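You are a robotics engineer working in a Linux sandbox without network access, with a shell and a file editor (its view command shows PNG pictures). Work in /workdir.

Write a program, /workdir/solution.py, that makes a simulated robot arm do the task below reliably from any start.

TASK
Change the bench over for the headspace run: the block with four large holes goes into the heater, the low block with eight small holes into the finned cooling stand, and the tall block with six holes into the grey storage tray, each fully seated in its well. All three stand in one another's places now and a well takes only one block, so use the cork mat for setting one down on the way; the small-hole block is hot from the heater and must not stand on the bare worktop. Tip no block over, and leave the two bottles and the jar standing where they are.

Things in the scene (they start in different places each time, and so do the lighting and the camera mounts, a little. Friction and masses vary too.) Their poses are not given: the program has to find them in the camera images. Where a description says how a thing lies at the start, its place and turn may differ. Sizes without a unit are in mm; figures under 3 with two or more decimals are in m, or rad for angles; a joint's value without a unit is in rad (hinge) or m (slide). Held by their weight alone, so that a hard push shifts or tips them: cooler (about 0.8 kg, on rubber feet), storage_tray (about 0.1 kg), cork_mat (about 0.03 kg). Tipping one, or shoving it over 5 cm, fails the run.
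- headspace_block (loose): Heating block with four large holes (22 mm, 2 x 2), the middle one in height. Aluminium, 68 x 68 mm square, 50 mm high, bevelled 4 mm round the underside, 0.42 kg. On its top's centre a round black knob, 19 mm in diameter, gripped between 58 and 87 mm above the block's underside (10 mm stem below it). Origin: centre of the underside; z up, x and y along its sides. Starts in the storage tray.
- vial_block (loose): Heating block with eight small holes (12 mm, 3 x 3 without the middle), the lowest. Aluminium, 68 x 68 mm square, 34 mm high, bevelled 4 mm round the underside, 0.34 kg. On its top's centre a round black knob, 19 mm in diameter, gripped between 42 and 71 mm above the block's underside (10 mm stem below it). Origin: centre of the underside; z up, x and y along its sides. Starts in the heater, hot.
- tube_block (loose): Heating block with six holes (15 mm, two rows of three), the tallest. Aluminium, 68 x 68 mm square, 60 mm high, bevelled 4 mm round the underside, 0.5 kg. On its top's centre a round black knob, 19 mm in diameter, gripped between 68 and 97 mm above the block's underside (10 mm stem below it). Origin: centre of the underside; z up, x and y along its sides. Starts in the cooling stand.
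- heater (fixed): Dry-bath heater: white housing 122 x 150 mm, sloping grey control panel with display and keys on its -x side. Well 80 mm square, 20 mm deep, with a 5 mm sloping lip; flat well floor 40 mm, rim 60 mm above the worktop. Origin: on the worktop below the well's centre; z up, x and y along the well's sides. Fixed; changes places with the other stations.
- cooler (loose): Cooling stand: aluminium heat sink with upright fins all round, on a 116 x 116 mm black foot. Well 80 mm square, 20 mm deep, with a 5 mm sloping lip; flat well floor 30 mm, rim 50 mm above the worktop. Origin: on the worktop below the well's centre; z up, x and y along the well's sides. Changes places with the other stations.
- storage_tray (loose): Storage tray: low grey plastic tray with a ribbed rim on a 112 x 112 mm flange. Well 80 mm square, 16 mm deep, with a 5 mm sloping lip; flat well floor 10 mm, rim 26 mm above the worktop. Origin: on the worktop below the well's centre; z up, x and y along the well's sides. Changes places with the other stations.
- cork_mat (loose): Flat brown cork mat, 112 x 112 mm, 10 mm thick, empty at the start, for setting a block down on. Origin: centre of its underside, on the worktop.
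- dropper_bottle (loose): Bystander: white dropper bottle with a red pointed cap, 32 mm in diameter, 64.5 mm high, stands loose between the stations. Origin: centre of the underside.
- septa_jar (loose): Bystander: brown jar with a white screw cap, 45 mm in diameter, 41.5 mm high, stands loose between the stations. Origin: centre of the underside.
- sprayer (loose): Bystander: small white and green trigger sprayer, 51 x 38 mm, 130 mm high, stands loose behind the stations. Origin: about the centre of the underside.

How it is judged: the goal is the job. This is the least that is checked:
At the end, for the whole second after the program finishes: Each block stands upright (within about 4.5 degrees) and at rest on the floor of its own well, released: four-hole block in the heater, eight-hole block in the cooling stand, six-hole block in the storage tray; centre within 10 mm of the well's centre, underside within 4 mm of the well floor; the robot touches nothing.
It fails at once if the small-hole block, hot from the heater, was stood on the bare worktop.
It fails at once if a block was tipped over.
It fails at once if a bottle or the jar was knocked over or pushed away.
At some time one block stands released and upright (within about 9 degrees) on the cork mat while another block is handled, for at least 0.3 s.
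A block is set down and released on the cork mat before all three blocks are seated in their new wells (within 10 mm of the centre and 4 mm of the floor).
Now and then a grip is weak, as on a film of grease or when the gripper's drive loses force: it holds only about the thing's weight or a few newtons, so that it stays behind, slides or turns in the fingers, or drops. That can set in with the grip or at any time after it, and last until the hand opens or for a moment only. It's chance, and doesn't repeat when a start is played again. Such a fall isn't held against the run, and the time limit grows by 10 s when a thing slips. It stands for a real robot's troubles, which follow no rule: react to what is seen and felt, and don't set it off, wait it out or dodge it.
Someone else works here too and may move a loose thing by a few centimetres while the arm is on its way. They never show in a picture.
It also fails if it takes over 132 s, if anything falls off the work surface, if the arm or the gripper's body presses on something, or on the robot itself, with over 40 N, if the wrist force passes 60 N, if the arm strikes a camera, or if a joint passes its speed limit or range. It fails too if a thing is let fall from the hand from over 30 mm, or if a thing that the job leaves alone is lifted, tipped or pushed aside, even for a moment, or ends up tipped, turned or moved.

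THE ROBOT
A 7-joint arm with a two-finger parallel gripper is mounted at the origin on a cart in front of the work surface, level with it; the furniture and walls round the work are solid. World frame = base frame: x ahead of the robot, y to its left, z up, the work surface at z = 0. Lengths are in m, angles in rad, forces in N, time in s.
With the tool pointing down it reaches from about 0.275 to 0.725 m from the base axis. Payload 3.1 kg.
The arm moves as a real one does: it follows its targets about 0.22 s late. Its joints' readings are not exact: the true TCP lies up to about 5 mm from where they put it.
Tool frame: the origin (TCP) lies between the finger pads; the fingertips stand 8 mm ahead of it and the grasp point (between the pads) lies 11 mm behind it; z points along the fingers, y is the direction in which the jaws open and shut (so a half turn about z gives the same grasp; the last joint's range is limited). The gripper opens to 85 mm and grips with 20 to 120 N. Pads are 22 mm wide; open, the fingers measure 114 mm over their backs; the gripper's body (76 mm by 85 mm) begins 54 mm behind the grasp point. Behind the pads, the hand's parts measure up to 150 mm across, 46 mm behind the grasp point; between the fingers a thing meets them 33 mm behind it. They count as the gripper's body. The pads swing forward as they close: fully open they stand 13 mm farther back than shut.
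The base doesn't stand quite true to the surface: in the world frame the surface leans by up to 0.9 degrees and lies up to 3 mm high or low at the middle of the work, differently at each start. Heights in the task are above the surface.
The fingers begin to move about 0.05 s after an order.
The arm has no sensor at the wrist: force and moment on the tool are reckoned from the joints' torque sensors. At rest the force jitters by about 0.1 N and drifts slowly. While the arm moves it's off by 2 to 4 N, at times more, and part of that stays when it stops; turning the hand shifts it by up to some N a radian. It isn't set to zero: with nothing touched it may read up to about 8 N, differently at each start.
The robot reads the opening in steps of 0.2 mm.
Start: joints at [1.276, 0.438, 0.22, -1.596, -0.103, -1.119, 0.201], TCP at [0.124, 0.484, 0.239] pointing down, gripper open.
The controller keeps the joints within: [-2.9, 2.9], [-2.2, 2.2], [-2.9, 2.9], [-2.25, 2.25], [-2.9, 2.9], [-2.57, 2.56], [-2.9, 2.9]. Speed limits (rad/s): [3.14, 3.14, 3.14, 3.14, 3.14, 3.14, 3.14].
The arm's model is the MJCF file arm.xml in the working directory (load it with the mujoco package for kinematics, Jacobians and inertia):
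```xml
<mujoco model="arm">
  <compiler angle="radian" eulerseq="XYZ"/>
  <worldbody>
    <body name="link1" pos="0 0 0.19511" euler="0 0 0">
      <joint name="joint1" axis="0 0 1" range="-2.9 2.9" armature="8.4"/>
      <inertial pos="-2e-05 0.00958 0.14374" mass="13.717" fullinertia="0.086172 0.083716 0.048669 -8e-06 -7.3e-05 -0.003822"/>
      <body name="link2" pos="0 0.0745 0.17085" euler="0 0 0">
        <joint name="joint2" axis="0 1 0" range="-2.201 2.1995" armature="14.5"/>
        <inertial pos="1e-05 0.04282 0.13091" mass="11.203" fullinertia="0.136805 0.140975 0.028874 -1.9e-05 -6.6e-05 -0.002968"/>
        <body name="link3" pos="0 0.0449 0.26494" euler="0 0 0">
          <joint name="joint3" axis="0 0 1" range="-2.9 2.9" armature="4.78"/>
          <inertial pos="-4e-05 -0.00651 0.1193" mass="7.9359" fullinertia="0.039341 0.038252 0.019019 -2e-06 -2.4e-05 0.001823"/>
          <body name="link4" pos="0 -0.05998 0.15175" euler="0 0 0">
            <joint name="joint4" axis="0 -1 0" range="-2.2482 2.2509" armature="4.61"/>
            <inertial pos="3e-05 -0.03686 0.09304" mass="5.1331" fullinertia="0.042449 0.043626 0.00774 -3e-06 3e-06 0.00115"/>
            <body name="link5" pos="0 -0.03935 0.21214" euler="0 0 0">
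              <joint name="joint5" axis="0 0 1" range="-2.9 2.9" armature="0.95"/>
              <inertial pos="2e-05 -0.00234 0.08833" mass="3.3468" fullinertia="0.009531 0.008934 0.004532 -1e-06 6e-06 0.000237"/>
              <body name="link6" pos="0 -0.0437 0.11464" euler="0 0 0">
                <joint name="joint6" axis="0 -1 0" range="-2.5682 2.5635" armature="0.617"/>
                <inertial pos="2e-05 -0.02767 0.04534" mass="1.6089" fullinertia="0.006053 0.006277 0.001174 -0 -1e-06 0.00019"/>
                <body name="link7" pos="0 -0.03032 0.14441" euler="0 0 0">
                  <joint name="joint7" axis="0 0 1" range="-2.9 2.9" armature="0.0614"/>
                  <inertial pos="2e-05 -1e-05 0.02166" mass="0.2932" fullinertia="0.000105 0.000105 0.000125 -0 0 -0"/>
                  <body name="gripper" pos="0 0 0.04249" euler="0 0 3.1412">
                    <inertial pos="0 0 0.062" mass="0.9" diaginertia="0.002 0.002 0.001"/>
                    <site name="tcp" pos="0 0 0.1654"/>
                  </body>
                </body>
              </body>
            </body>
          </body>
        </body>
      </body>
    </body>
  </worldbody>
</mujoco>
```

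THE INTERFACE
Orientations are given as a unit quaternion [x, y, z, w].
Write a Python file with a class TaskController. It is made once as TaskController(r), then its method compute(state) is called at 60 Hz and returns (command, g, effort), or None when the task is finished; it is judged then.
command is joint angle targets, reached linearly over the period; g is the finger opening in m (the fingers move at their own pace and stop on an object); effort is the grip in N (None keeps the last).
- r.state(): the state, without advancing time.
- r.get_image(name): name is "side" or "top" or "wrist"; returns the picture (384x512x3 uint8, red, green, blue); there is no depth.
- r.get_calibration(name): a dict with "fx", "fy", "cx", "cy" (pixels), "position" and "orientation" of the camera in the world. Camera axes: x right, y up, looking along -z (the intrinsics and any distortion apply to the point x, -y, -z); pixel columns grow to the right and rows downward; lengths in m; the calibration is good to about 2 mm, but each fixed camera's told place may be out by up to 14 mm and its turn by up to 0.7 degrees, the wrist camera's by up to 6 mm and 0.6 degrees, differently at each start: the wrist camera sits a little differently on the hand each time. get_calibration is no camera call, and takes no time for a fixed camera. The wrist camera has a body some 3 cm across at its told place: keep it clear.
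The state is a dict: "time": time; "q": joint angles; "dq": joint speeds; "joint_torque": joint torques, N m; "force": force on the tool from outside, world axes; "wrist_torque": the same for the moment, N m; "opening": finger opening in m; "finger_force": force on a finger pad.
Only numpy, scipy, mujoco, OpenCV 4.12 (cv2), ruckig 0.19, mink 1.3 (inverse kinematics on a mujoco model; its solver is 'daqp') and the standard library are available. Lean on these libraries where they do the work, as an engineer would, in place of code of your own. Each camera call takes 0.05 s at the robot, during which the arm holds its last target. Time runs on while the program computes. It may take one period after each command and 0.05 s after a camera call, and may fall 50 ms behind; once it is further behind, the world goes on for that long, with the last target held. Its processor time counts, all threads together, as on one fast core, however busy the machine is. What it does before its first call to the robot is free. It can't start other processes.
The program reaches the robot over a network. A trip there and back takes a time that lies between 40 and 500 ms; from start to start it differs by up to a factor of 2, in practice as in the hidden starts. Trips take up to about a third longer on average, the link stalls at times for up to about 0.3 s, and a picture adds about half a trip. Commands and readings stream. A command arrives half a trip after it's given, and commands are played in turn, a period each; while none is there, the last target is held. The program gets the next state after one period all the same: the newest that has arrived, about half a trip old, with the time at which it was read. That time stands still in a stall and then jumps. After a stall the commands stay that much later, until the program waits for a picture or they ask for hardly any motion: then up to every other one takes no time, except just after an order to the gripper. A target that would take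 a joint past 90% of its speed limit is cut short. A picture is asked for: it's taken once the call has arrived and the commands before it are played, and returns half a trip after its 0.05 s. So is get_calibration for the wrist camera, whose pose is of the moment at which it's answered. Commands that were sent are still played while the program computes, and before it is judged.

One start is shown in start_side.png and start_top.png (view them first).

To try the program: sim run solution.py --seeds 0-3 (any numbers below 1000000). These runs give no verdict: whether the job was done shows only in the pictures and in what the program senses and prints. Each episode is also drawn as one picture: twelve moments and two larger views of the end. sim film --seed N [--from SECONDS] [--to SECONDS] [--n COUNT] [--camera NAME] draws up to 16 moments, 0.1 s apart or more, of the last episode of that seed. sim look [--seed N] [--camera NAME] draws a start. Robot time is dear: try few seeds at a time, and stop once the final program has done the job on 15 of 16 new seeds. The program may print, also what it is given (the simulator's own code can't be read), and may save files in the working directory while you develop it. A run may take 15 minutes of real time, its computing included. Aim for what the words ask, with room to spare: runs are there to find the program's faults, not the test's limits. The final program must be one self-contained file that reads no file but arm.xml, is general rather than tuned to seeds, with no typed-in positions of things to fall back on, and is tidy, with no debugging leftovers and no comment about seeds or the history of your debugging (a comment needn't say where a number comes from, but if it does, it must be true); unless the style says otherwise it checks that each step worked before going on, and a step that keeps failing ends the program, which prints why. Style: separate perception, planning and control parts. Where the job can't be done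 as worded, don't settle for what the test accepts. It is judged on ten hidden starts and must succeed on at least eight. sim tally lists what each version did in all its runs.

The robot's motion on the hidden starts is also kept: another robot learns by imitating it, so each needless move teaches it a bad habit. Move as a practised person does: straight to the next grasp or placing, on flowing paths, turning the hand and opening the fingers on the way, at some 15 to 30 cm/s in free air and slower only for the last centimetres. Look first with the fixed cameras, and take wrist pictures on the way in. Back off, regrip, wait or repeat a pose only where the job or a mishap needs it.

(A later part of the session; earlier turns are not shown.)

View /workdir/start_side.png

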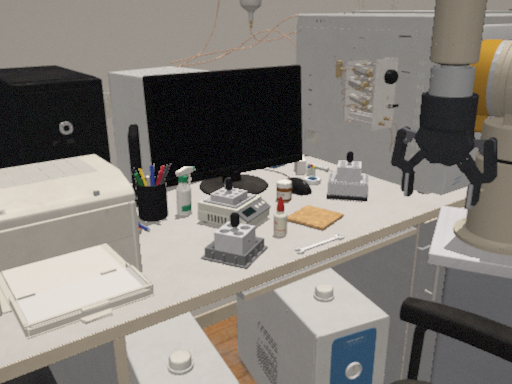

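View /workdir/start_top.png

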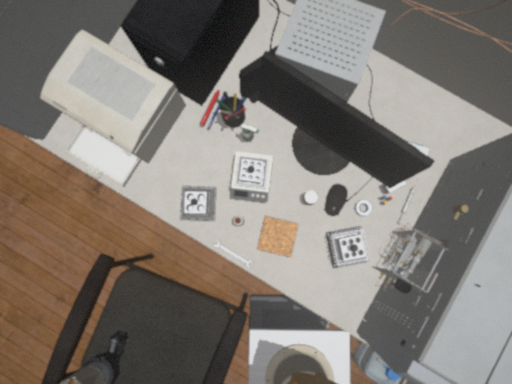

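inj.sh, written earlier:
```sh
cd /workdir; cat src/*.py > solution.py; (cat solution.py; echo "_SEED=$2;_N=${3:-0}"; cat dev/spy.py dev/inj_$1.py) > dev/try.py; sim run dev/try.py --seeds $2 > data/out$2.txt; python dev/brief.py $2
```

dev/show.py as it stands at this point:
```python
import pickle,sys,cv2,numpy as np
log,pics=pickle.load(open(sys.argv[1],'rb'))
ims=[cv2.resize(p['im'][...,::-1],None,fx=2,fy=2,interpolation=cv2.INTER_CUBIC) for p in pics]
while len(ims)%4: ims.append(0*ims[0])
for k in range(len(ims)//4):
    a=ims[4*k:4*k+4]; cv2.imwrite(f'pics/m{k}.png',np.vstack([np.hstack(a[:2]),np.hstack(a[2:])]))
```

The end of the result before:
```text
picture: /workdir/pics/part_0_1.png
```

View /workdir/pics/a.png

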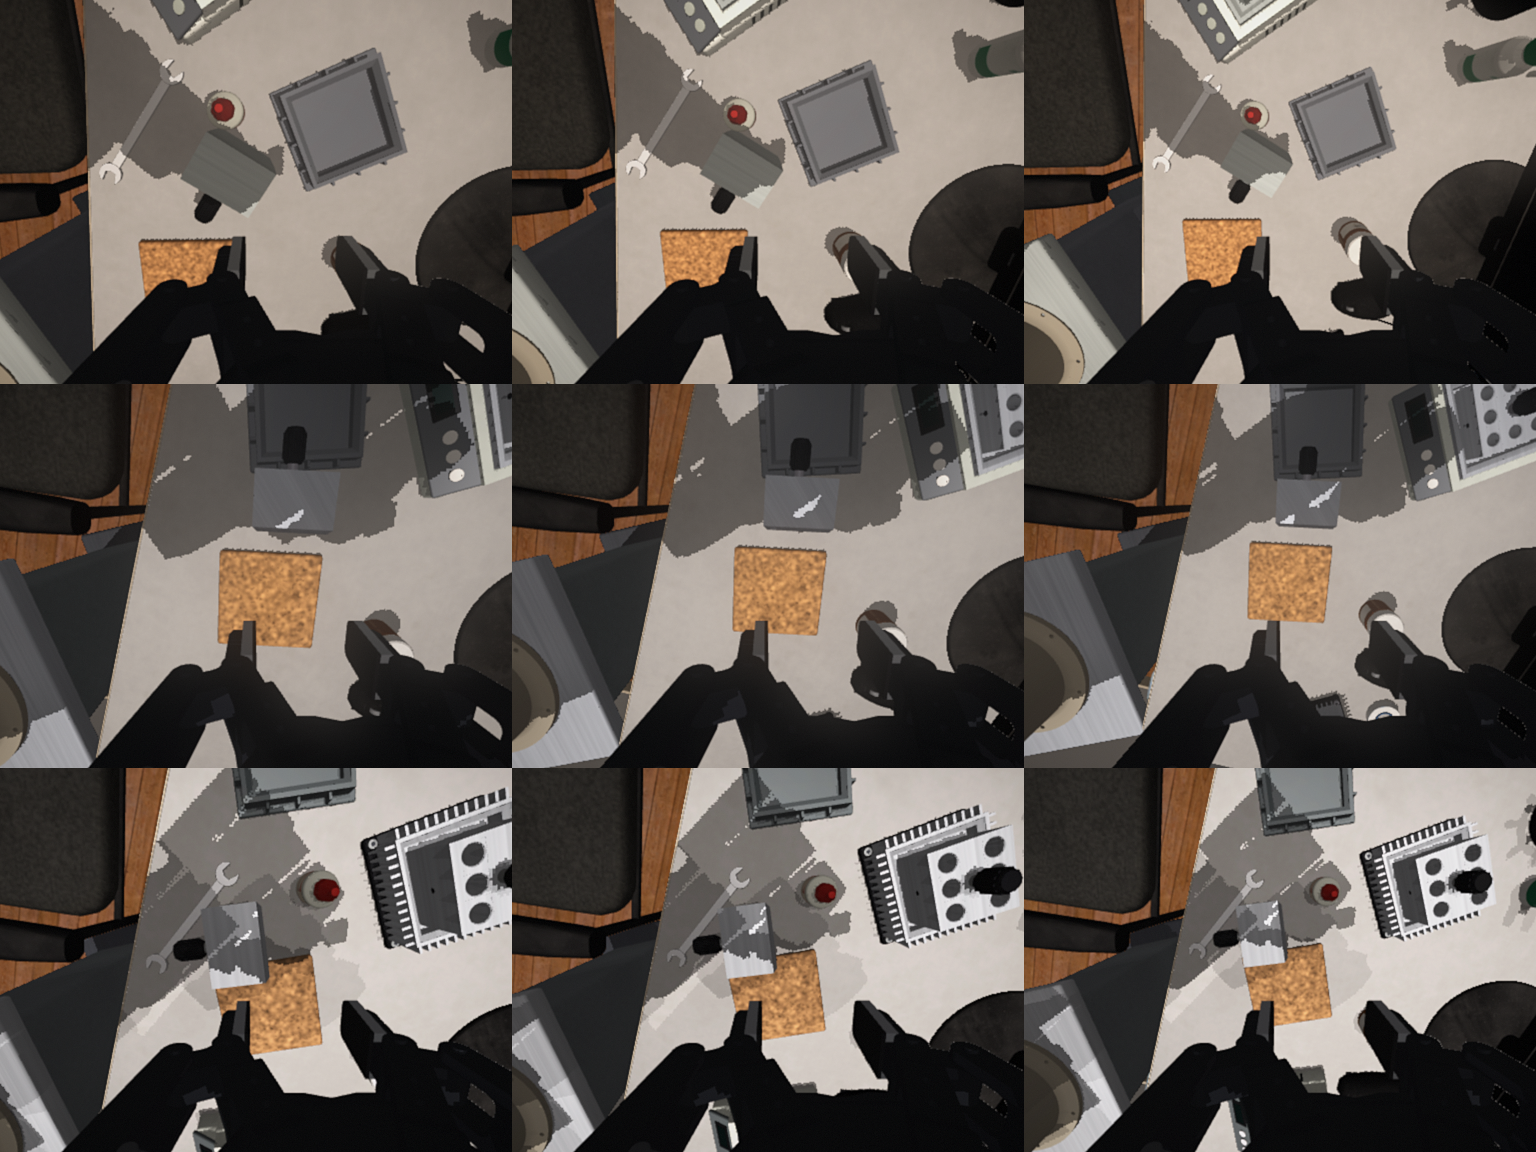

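```bash
cd /workdir; bash dev/inj.sh drop 1 54; bash dev/inj.sh drop 14 58
```

```text
seed 1: ran (41.18 s, 1.07 s of it while the program computed)
  peaks : {'wrist_N': 8.87, 'joint_speed': 0.37}
  printed:
    5.7 s, four-hole block: the block slipped out of the fingers.
    6.0 route att [75.9  0. ] zmax 160 room 36
       mount [-1.5 -3.5 -0.2] 0.79
    6.9 fallen_block four-hole block -> [614.4 142.9  12. ] y91.1 t1.2 d[ 1.8 -0.8  2. ] s0.61/0.62 n35
    8.5 route att [66.3 -0. ] zmax 166 room 35
    10.7 block_at_hand four-hole block -> [414.4  75.4  85.9] y81.9 t0.2 d[-0.5  0.1 -0.9] s0.55/0.56 n3
    10.7 station cork mat -> [411.4  72.4   4.6] y-8.5 t0.0 d[-1.1 -1.5  2.5] s0.75/0.75 n6
    12.9 touch dz -0.8 dxy [0.5 0.3]
    13.2 block_at_hand four-hole block -> [411.8  72.4  13.8] y81.4 t0.7 d[-0.1 -0.3 -0.1] s0.48/0.48 n3
    19.5 block_at_hand six-hole block -> [586.9 154.1  80.7] y91.1 t0.5 d[-1.  -0.1 -5.4] s0.19/0.41 n7
    Done: all three blocks are seated in their new wells.
seed 1 drawn, picture: /workdir/pics/film_51_1.png
    dz [-0.8, -0.6, 1.4, 0.1] room 17 sup 0.41
seed 14: ran (41.35 s, 1.41 s of it while the program computed)
  peaks : {'wrist_N': 12.49, 'joint_speed': 0.43}
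  printed:
    5.3 s, four-hole block: the block slipped out of the fingers.
    5.6 route att [75.1  0. ] zmax 161 room 36
       mount [-2.   2.2  0. ] 0.77
    6.5 fallen_block four-hole block -> [511.  232.6  11.2] y83.5 t0.6 d[-1.8 -0.4  1.2] s0.19/0.63 n35
    8.2 route att [74.6 -0. ] zmax 166 room 62
    10.3 block_at_hand four-hole block -> [440.3  60.4  85.4] y82.9 t0.1 d[-0.9 -0.4 -0.7] s0.56/0.57 n3
    10.3 station cork mat -> [438.2  59.9   1. ] y-8.0 t0.1 d[-1.7  1.6  0. ] s0.78/0.78 n6
    12.3 touch dz -0.1 dxy [0.2 0.1]
    12.7 block_at_hand four-hole block -> [438.6  59.3  10.6] y82.0 t0.3 d[ 0.1 -0.7 -0.3] s0.51/0.51 n3
    Done: all three blocks are seated in their new wells.
seed 14 drawn, picture: /workdir/pics/film_52_14.png
    dz [-0.1, -0.2, 0.1, -0.5] room 19 sup 0.43
```

```bash
cd /workdir; cat > dev/inj_rim.py <<'E'

_TC2=TaskController
class TaskController(_TC2):
    n=0
    def seat(s,b,st,m):
        s.n+=1
        if s.n in (2,4,6):
            off={2:(.024,.003,0),4:(-.003,.02,0),6:(.014,.014,0)}[s.n]
            h=shifted(s.planner.placing(b,st,s.grip,s.arm.aim),np.array(off)+(st.rim-st.floor+.012)*UP)
            yield from s.arm.move(s.planner.carry(s.arm.aim,raised(h,s.grip),b,s.grip));yield from s.arm.move(straight_path(s.arm.aim,h));yield from s.arm.settle(.002)
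            s.arm.lost_at=s.arm.hand;yield from s.arm.release();raise Mishap('injected')
        yield from _TC2.seat(s,b,st,m)
E
bash dev/inj.sh rim 15; python dev/plot.py 15 14 60
```

View /workdir/pics/a.png

```text
seed 15: ran (55.94 s, 2.01 s of it while the program computed)
  peaks : {'wrist_N': 10.43, 'joint_speed': 0.5}
  printed:
    15.7 s, eight-hole block: injected.
    15.7 route att [89.5  0. ] zmax 163 room 36
       mount [ 1.7 -4.7 -2.9] 0.75
    16.9 fallen_block eight-hole block -> [591.1 396.   43.3] y86.1 t20.7 d[-2.9  1.3 13.3] s0.59/0.61 n35
    16.9 route att [89.5  1.1] zmax 151 room 23
    19.5 route att [89.4 -0.6] zmax 148 room 29
    21.1 block_at_hand eight-hole block -> [569.2 394.5  88.6] y85.9 t0.9 d[-0.8 -0.4 -0.2] s0.61/0.61 n3
    21.1 station cooling stand -> [569.7 391.4   1.4] y-3.8 t0.6 d[-0.7 -0.6 -1.4] s0.52/0.52 n6
    22.9 touch dz 1.6 dxy [0.4 0.2]
    26.4 station_round four-hole block -> [ 390.8 -184.3   -4.7] y7.5 t0.7 d[ 0.7 -4.2 -8.8] s0.57/0.58 n3
    31.5 s, four-hole block: injected.
    31.5 route att [145.2   0. ] zmax 184 room 35
    33.0 fallen_block four-hole block -> [587.8 239.3  51.8] y79.3 t22.8 d[ 5.2  4.4 11.8] s0.30/0.61 n35
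    33.0 route att [143.4   0.2] zmax 176 room 26
    35.5 route att [145.    9.8] zmax 164 room 22
    37.0 block_at_hand four-hole block -> [578.6 219.9  88.1] y78.9 t1.9 d[ 0.2 -0.9 -0.5] s0.53/0.53 n3
    37.0 station heater -> [588.9 212.7  -0.5] y-11.0 t0.4 d[ 1.8 -1.9  0.3] s0.60/0.60 n6
    38.8 touch dz 0.7 dxy [ 0.4 -0.1]
    39.2 block_at_hand four-hole block -> [589.1 212.9  39.9] y78.9 t0.6 d[-0.   0.1 -0.3] s0.47/0.47 n3
    45.8 s, six-hole block: injected.
    45.8 route att [74.1 30. ] zmax 162 room 36
    47.1 fallen_block six-hole block -> [ 407.3 -174.    12.5] y12.2 t16.5 d[ 1.8 -4.3  2.5] s0.11/0.63 n35
    47.1 route att [41.8 15.9] zmax 152 room 17
    49.7 route att [39.3 30.4] zmax 177 room 9
    51.2 block_at_hand six-hole block -> [ 411.5 -165.4   86.9] y7.1 t1.2 d[0.2 1.1 0.2] s0.60/0.60 n3
    51.2 station storage tray -> [ 389.7 -180.8   -4.7] y8.1 t0.3 d[-1.2  3.5  0. ] s0.50/0.68 n6
    53.5 touch dz -0.4 dxy [-0.1 -0.3]
    53.8 block_at_hand six-hole block -> [ 389.4 -181.5    4.8] y8.1 t0.3 d[-0.2 -0.3 -0.1] s0.59/0.59 n3
    Done: all three blocks are seated in their new wells.
seed 15 drawn, picture: /workdir/pics/film_53_15.png
    dz [-0.3, 1.6, 0.7, -0.4] room 9 sup 0.47
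```

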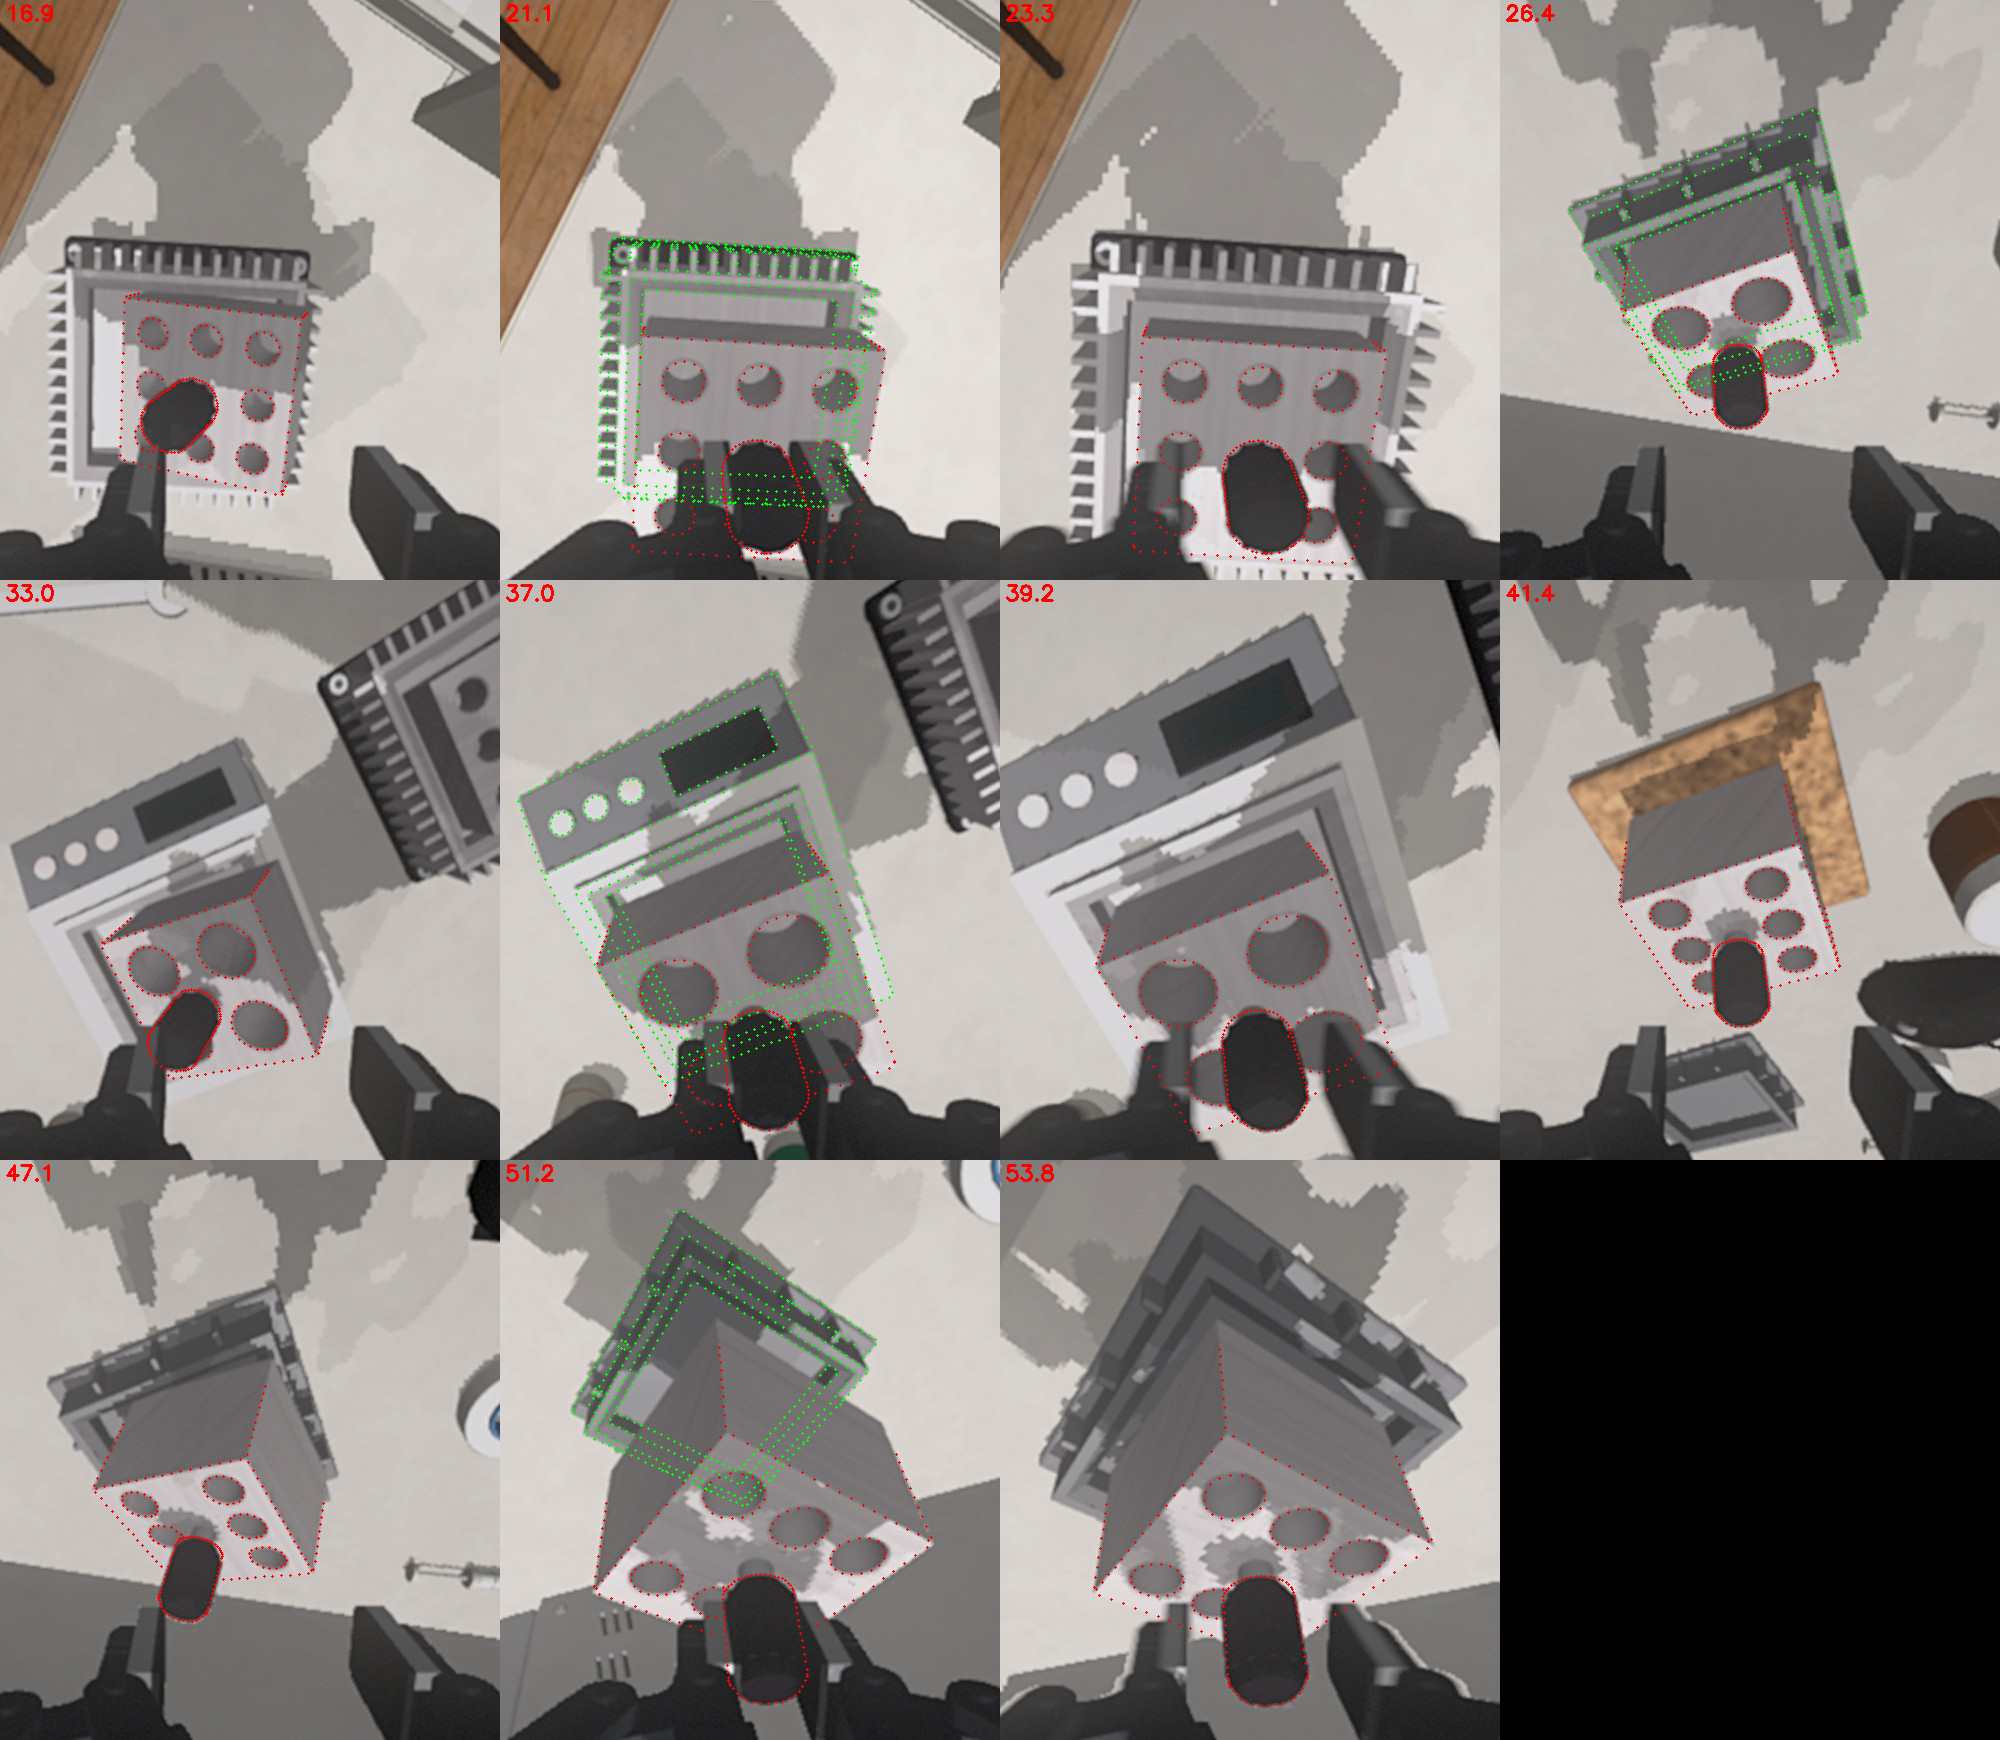

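```bash
cd /workdir; cat src/*.py > solution.py; python - <<'E'
import re
s=open('solution.py').read()
for n in set(re.findall(r'def (\w+)|^([A-Z_]+) =|import (\w+)$',s,re.M)):
    n=''.join(n)
    if len(re.findall(r'\b'+n+r'\b',s))<2: print('unused',n)
print(len(s.splitlines()),re.findall(r'(?i)seed|debug|pickle',s))
E
sim run solution.py --seeds 2000-2007 | sed 's/(forces.*limit)//'
```

```text
unused compute
1266 []
seed 2000: ran (37.02 s, 1.01 s of it while the program computed)
  peaks : {'wrist_N': 7.85, 'joint_speed': 0.42}
  printed:
    Done: all three blocks are seated in their new wells.
seed 2001: ran (35.96 s, 0.67 s of it while the program computed)
  peaks : {'wrist_N': 18.94, 'joint_speed': 0.36}
  printed:
    Done: all three blocks are seated in their new wells.
seed 2002: ran (36.61 s, 0.78 s of it while the program computed)
  peaks : {'wrist_N': 12.25, 'joint_speed': 0.34}
  printed:
    Done: all three blocks are seated in their new wells.
seed 2003: ran (35.57 s, 0.73 s of it while the program computed)
  peaks : {'wrist_N': 9.42, 'joint_speed': 0.35}
  printed:
    Done: all three blocks are seated in their new wells.
seed 2004: ran (39.55 s, 1.26 s of it while the program computed)
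  peaks : {'wrist_N': 13.9, 'joint_speed': 0.38}
  printed:
    21.4 s, four-hole block: the block slipped out of the fingers.
    Done: all three blocks are seated in their new wells.
seed 2005: ran (34.58 s, 0.62 s of it while the program computed)
  peaks : {'wrist_N': 12.81, 'joint_speed': 0.39}
  printed:
    Done: all three blocks are seated in their new wells.
seed 2006: ran (38.25 s, 0.84 s of it while the program computed)
  peaks : {'wrist_N': 11.46, 'joint_speed': 0.4}
  printed:
    Done: all three blocks are seated in their new wells.
seed 2007: ran (37.29 s, 0.53 s of it while the program computed)
  peaks : {'wrist_N': 12.54, 'joint_speed': 0.42}
  printed:
    Done: all three blocks are seated in their new wells.
seed 2000 drawn, picture: /workdir/pics/film_61_2000.png
seed 2001 drawn, picture: /workdir/pics/film_61_2001.png
seed 2002 drawn, picture: /workdir/pics/film_61_2002.png
seed 2003 drawn, picture: /workdir/pics/film_61_2003.png
seed 2004 drawn, picture: /workdir/pics/film_61_2004.png
seed 2005 drawn, picture: /workdir/pics/film_61_2005.png
seed 2006 drawn, picture: /workdir/pics/film_61_2006.png
seed 2007 drawn, picture: /workdir/pics/film_61_2007.png
8 run
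```

```bash
cd /workdir; sim run solution.py --seeds 2008-2015 | sed 's/(forces.*limit)//' | grep -v drawn; python - <<'E'
import cv2,glob,numpy as np
for k in range(2):
    T=[]
    for s in range(2000+8*k,2008+8*k):
        im=cv2.imread(glob.glob(f'pics/film_*_{s}.png')[0])
        z=lambda a:cv2.resize(a[75:175,70:250],(405,225),interpolation=cv2.INTER_CUBIC)
        side=np.vstack([z(im[:225,:300]),z(im[450:675,900:])])
        t=np.hstack([side,cv2.resize(im[675+130:675+355,770:1070],(600,450),interpolation=cv2.INTER_CUBIC)])
        t[300:,405:555]=cv2.resize(im[760:1020,200:460],(150,150),interpolation=cv2.INTER_AREA)
        T.append(cv2.putText(t,str(s),(5,22),0,.8,(0,0,255),2))
    cv2.imwrite(f'pics/m{k}.png',np.vstack([np.hstack(T[i:i+2]) for i in range(0,8,2)]))
E
sim tally | tail -8
```

View /workdir/pics/m0.png

View /workdir/pics/m1.png

```text
seed 2008: ran (39.29 s, 0.8 s of it while the program computed)
  peaks : {'wrist_N': 14.26, 'joint_speed': 0.48}
  printed:
    Done: all three blocks are seated in their new wells.
seed 2009: ran (34.62 s, 0.7 s of it while the program computed)
  peaks : {'wrist_N': 12.1, 'joint_speed': 0.39}
  printed:
    Done: all three blocks are seated in their new wells.
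seed 2010: ran (36.23 s, 0.49 s of it while the program computed)
  peaks : {'wrist_N': 22.35, 'joint_speed': 0.44}
  printed:
    Done: all three blocks are seated in their new wells.
seed 2011: ran (35.56 s, 0.78 s of it while the program computed)
  peaks : {'wrist_N': 11.47, 'joint_speed': 0.34}
  printed:
    Done: all three blocks are seated in their new wells.
seed 2012: ran (38.18 s, 1.21 s of it while the program computed)
  peaks : {'wrist_N': 9.65, 'joint_speed': 0.4}
  printed:
    5.3 s, six-hole block: the block slipped out of the fingers.
    Done: all three blocks are seated in their new wells.
seed 2013: ran (40.57 s, 1.2 s of it while the program computed)
  peaks : {'wrist_N': 8.56, 'joint_speed': 0.48}
  printed:
    5.3 s, six-hole block: the block slipped out of the fingers.
    Done: all three blocks are seated in their new wells.
seed 2014: ran (45.03 s, 1.69 s of it while the program computed)
  peaks : {'wrist_N': 11.59, 'joint_speed': 0.4}
  printed:
    31.0 s, six-hole block: the block slipped out of the fingers.
    35.0 s, six-hole block: the block slipped out of the fingers.
    Done: all three blocks are seated in their new wells.
seed 2015: ran (37.31 s, 1.02 s of it while the program computed)
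  peaks : {'wrist_N': 10.79, 'joint_speed': 0.46}
  printed:
    Done: all three blocks are seated in their new wells.
8 run
version 31, dev/try.py: 1 runs, on seeds 110; peak wrist force 9 N, highest fall 0 mm, largest shift of a thing to be left alone 0 mm
version 32, dev/try.py: 1 runs, on seeds 111; peak wrist force 21 N, highest fall 0 mm, largest shift of a thing to be left alone 0 mm
version 33, dev/try.py: 1 runs, on seeds 1; peak wrist force 6 N, highest fall 36 mm, largest shift of a thing to be left alone 42 mm
version 34, dev/try.py: 1 runs, on seeds 14; peak wrist force 7 N, highest fall 66 mm, largest shift of a thing to be left alone 7 mm
version 35, dev/try.py: 1 runs, on seeds 1; peak wrist force 9 N, highest fall 0 mm, largest shift of a thing to be left alone 0 mm
version 36, dev/try.py: 1 runs, on seeds 14; peak wrist force 12 N, highest fall 0 mm, largest shift of a thing to be left alone 0 mm
version 37, dev/try.py: 1 runs, on seeds 15; peak wrist force 10 N, highest fall 5 mm, largest shift of a thing to be left alone 0 mm
version 38, solution.py as it stands: 16 runs, on seeds 2000-2015; peak wrist force 22 N, highest fall 8 mm, largest shift of a thing to be left alone 0 mm
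```

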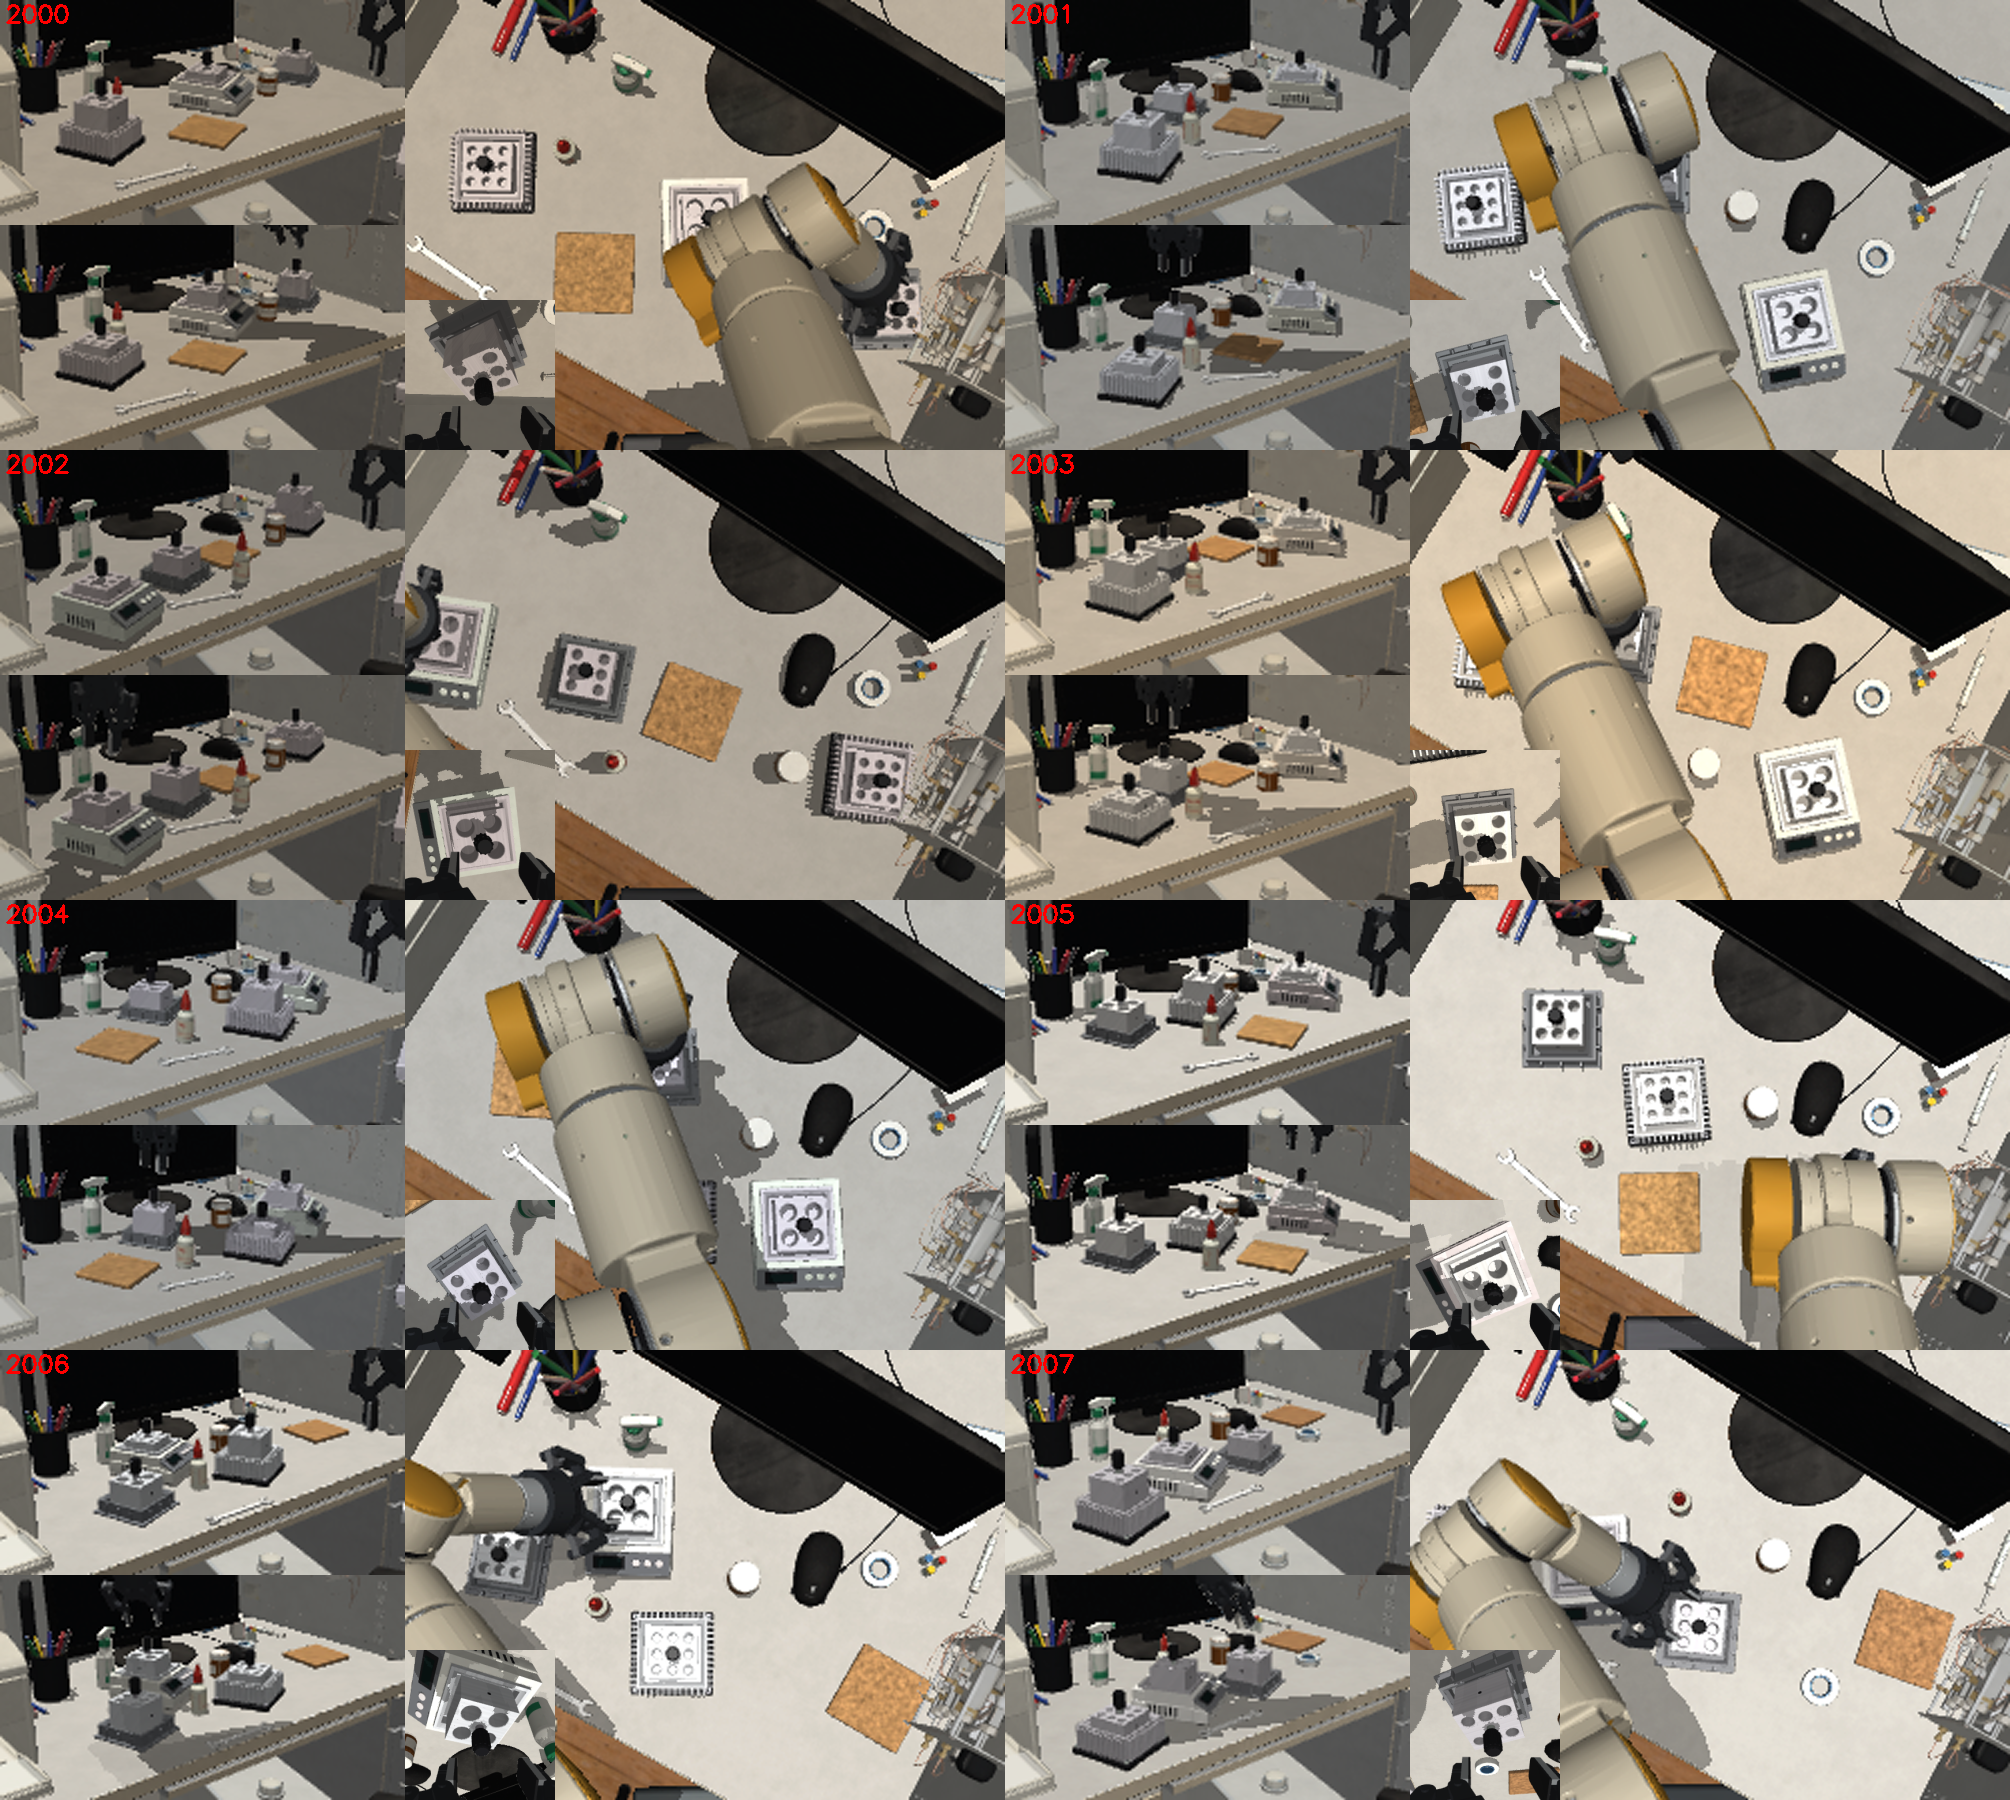

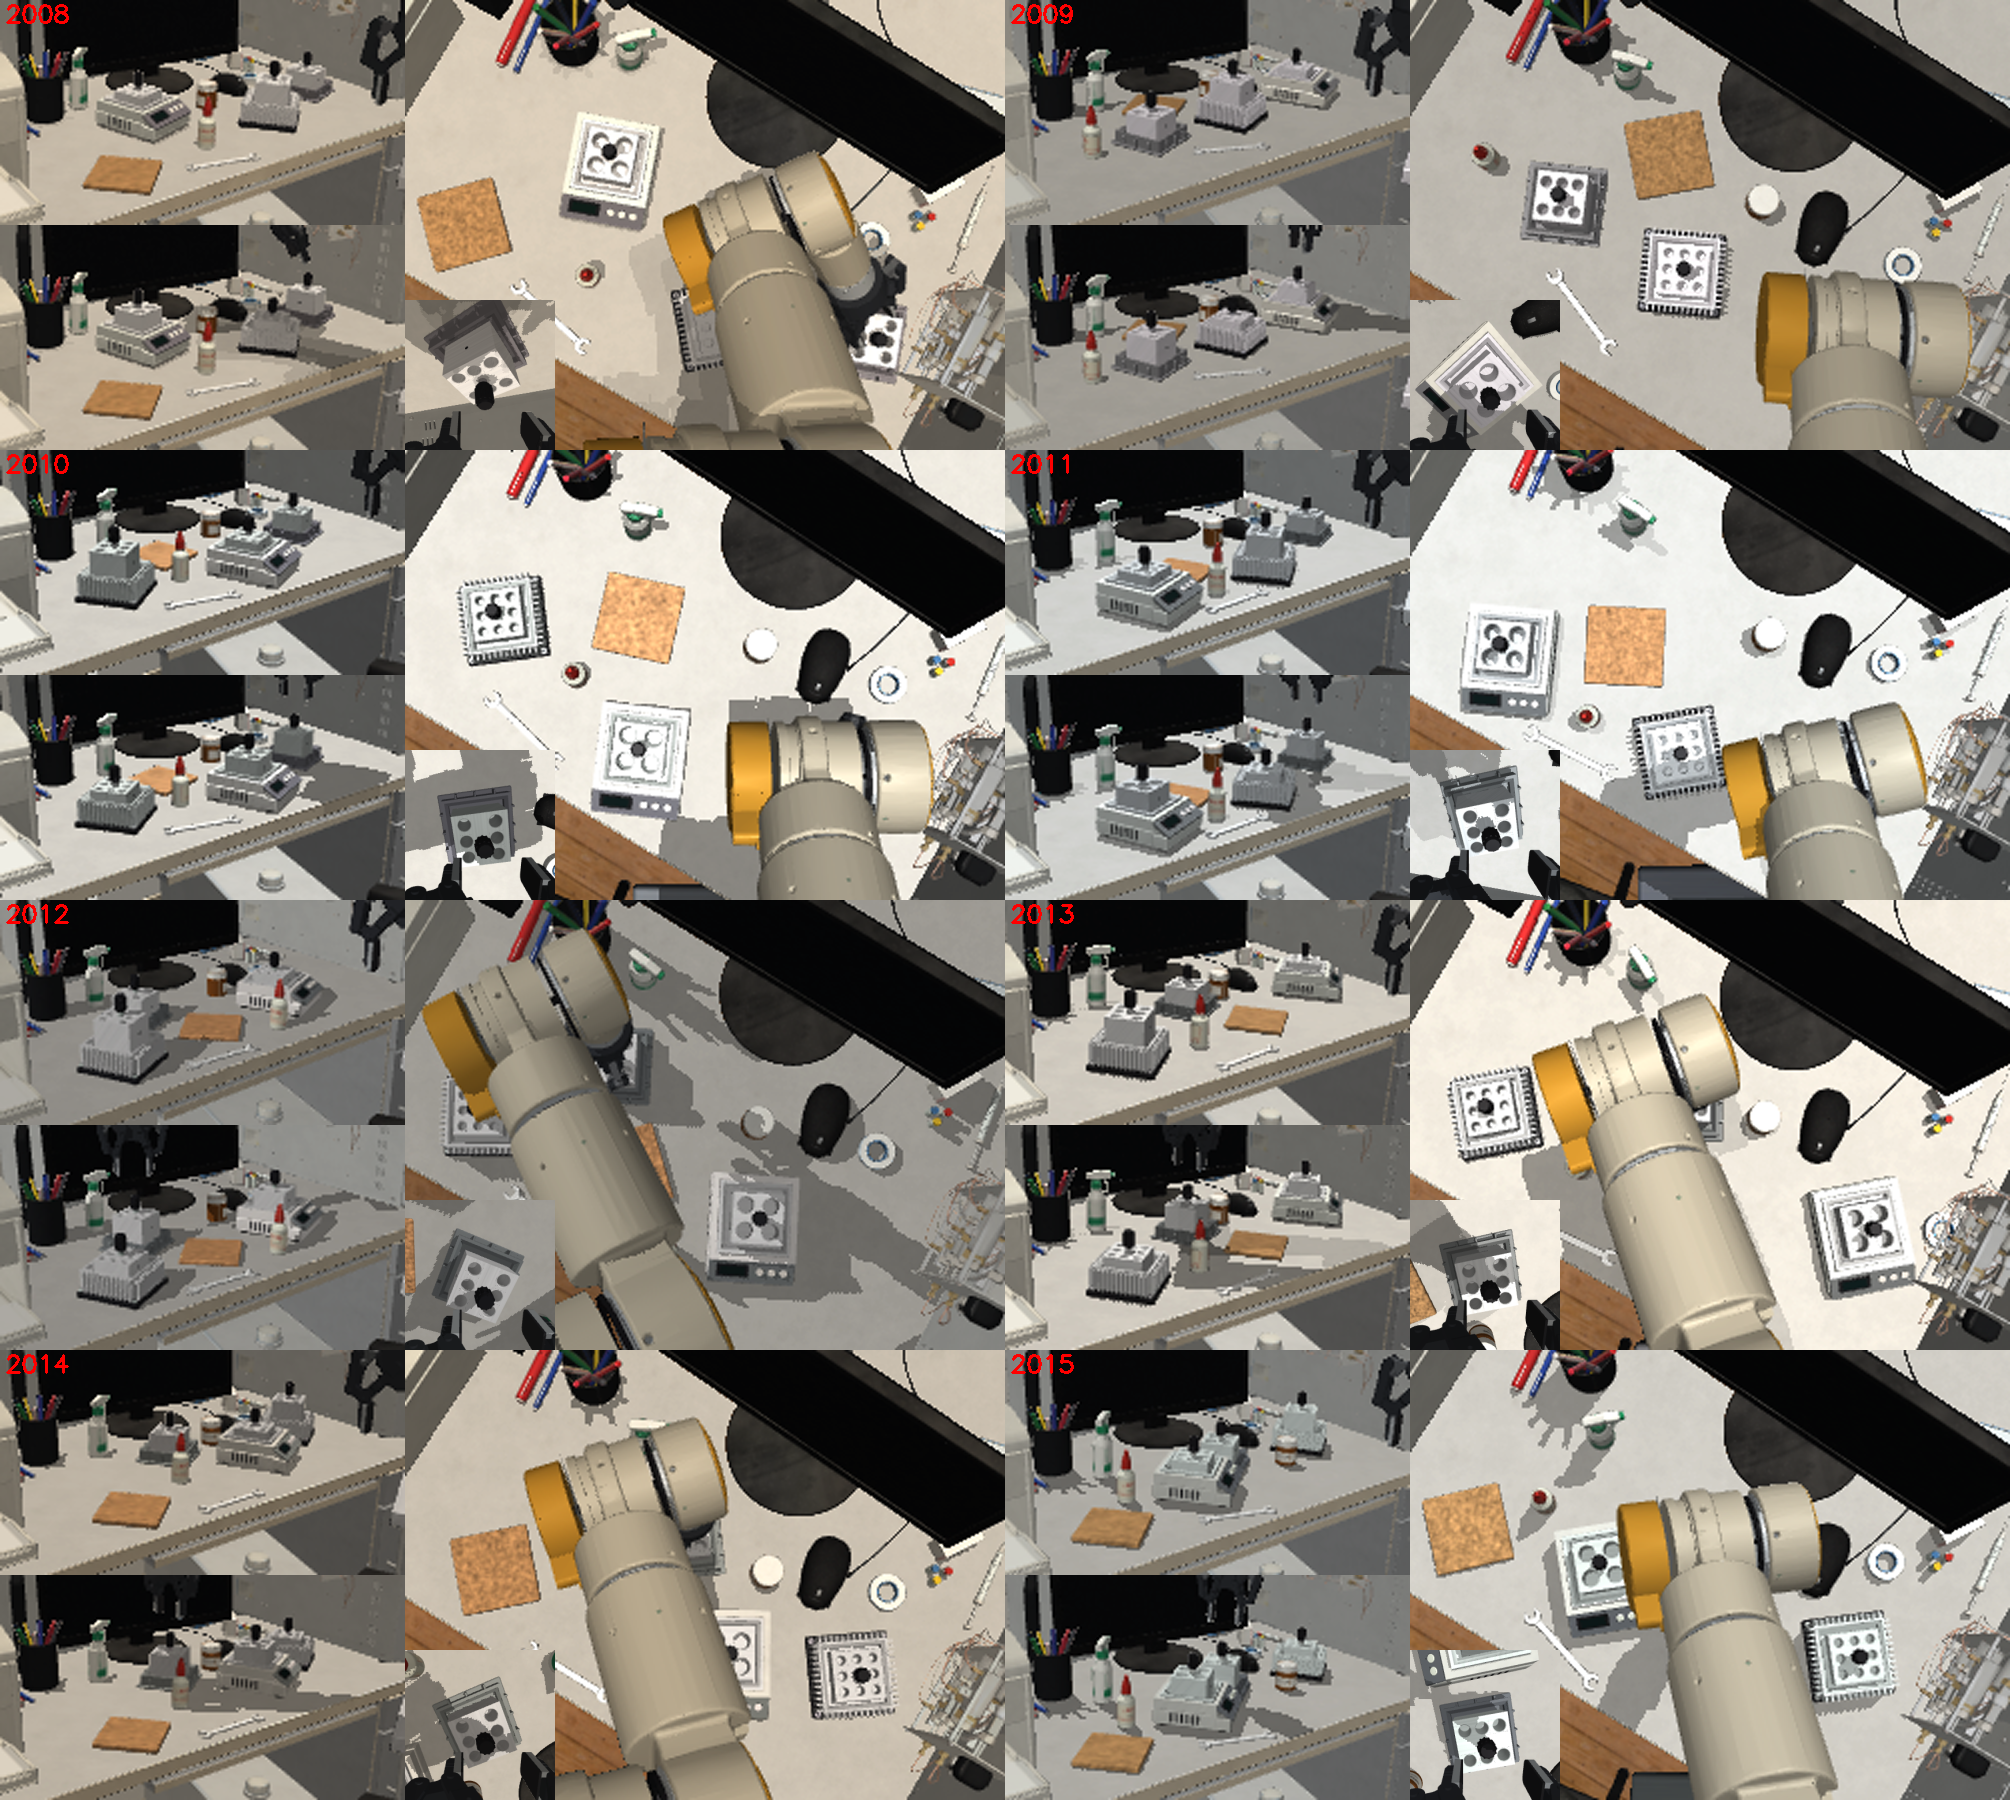

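```bash
cd /workdir; sim tally | sed 's/largest shift of a thing to be left alone/shift/;s/peak wrist force//'
```

```text
versions 1-26: 42 runs
version 27, dev/try.py: 1 runs, on seeds 106;  10 N, highest fall 0 mm, shift 0 mm
version 28, dev/try.py: 1 runs, on seeds 107;  8 N, highest fall 0 mm, shift 0 mm
version 29, dev/try.py: 1 runs, on seeds 108;  11 N, highest fall 0 mm, shift 0 mm
version 30, dev/try.py: 1 runs, on seeds 109;  17 N, highest fall 0 mm, shift 0 mm
version 31, dev/try.py: 1 runs, on seeds 110;  9 N, highest fall 0 mm, shift 0 mm
version 32, dev/try.py: 1 runs, on seeds 111;  21 N, highest fall 0 mm, shift 0 mm
version 33, dev/try.py: 1 runs, on seeds 1;  6 N, highest fall 36 mm, shift 42 mm
version 34, dev/try.py: 1 runs, on seeds 14;  7 N, highest fall 66 mm, shift 7 mm
version 35, dev/try.py: 1 runs, on seeds 1;  9 N, highest fall 0 mm, shift 0 mm
version 36, dev/try.py: 1 runs, on seeds 14;  12 N, highest fall 0 mm, shift 0 mm
version 37, dev/try.py: 1 runs, on seeds 15;  10 N, highest fall 5 mm, shift 0 mm
version 38, solution.py as it stands: 16 runs, on seeds 2000-2015;  22 N, highest fall 8 mm, shift 0 mm
```

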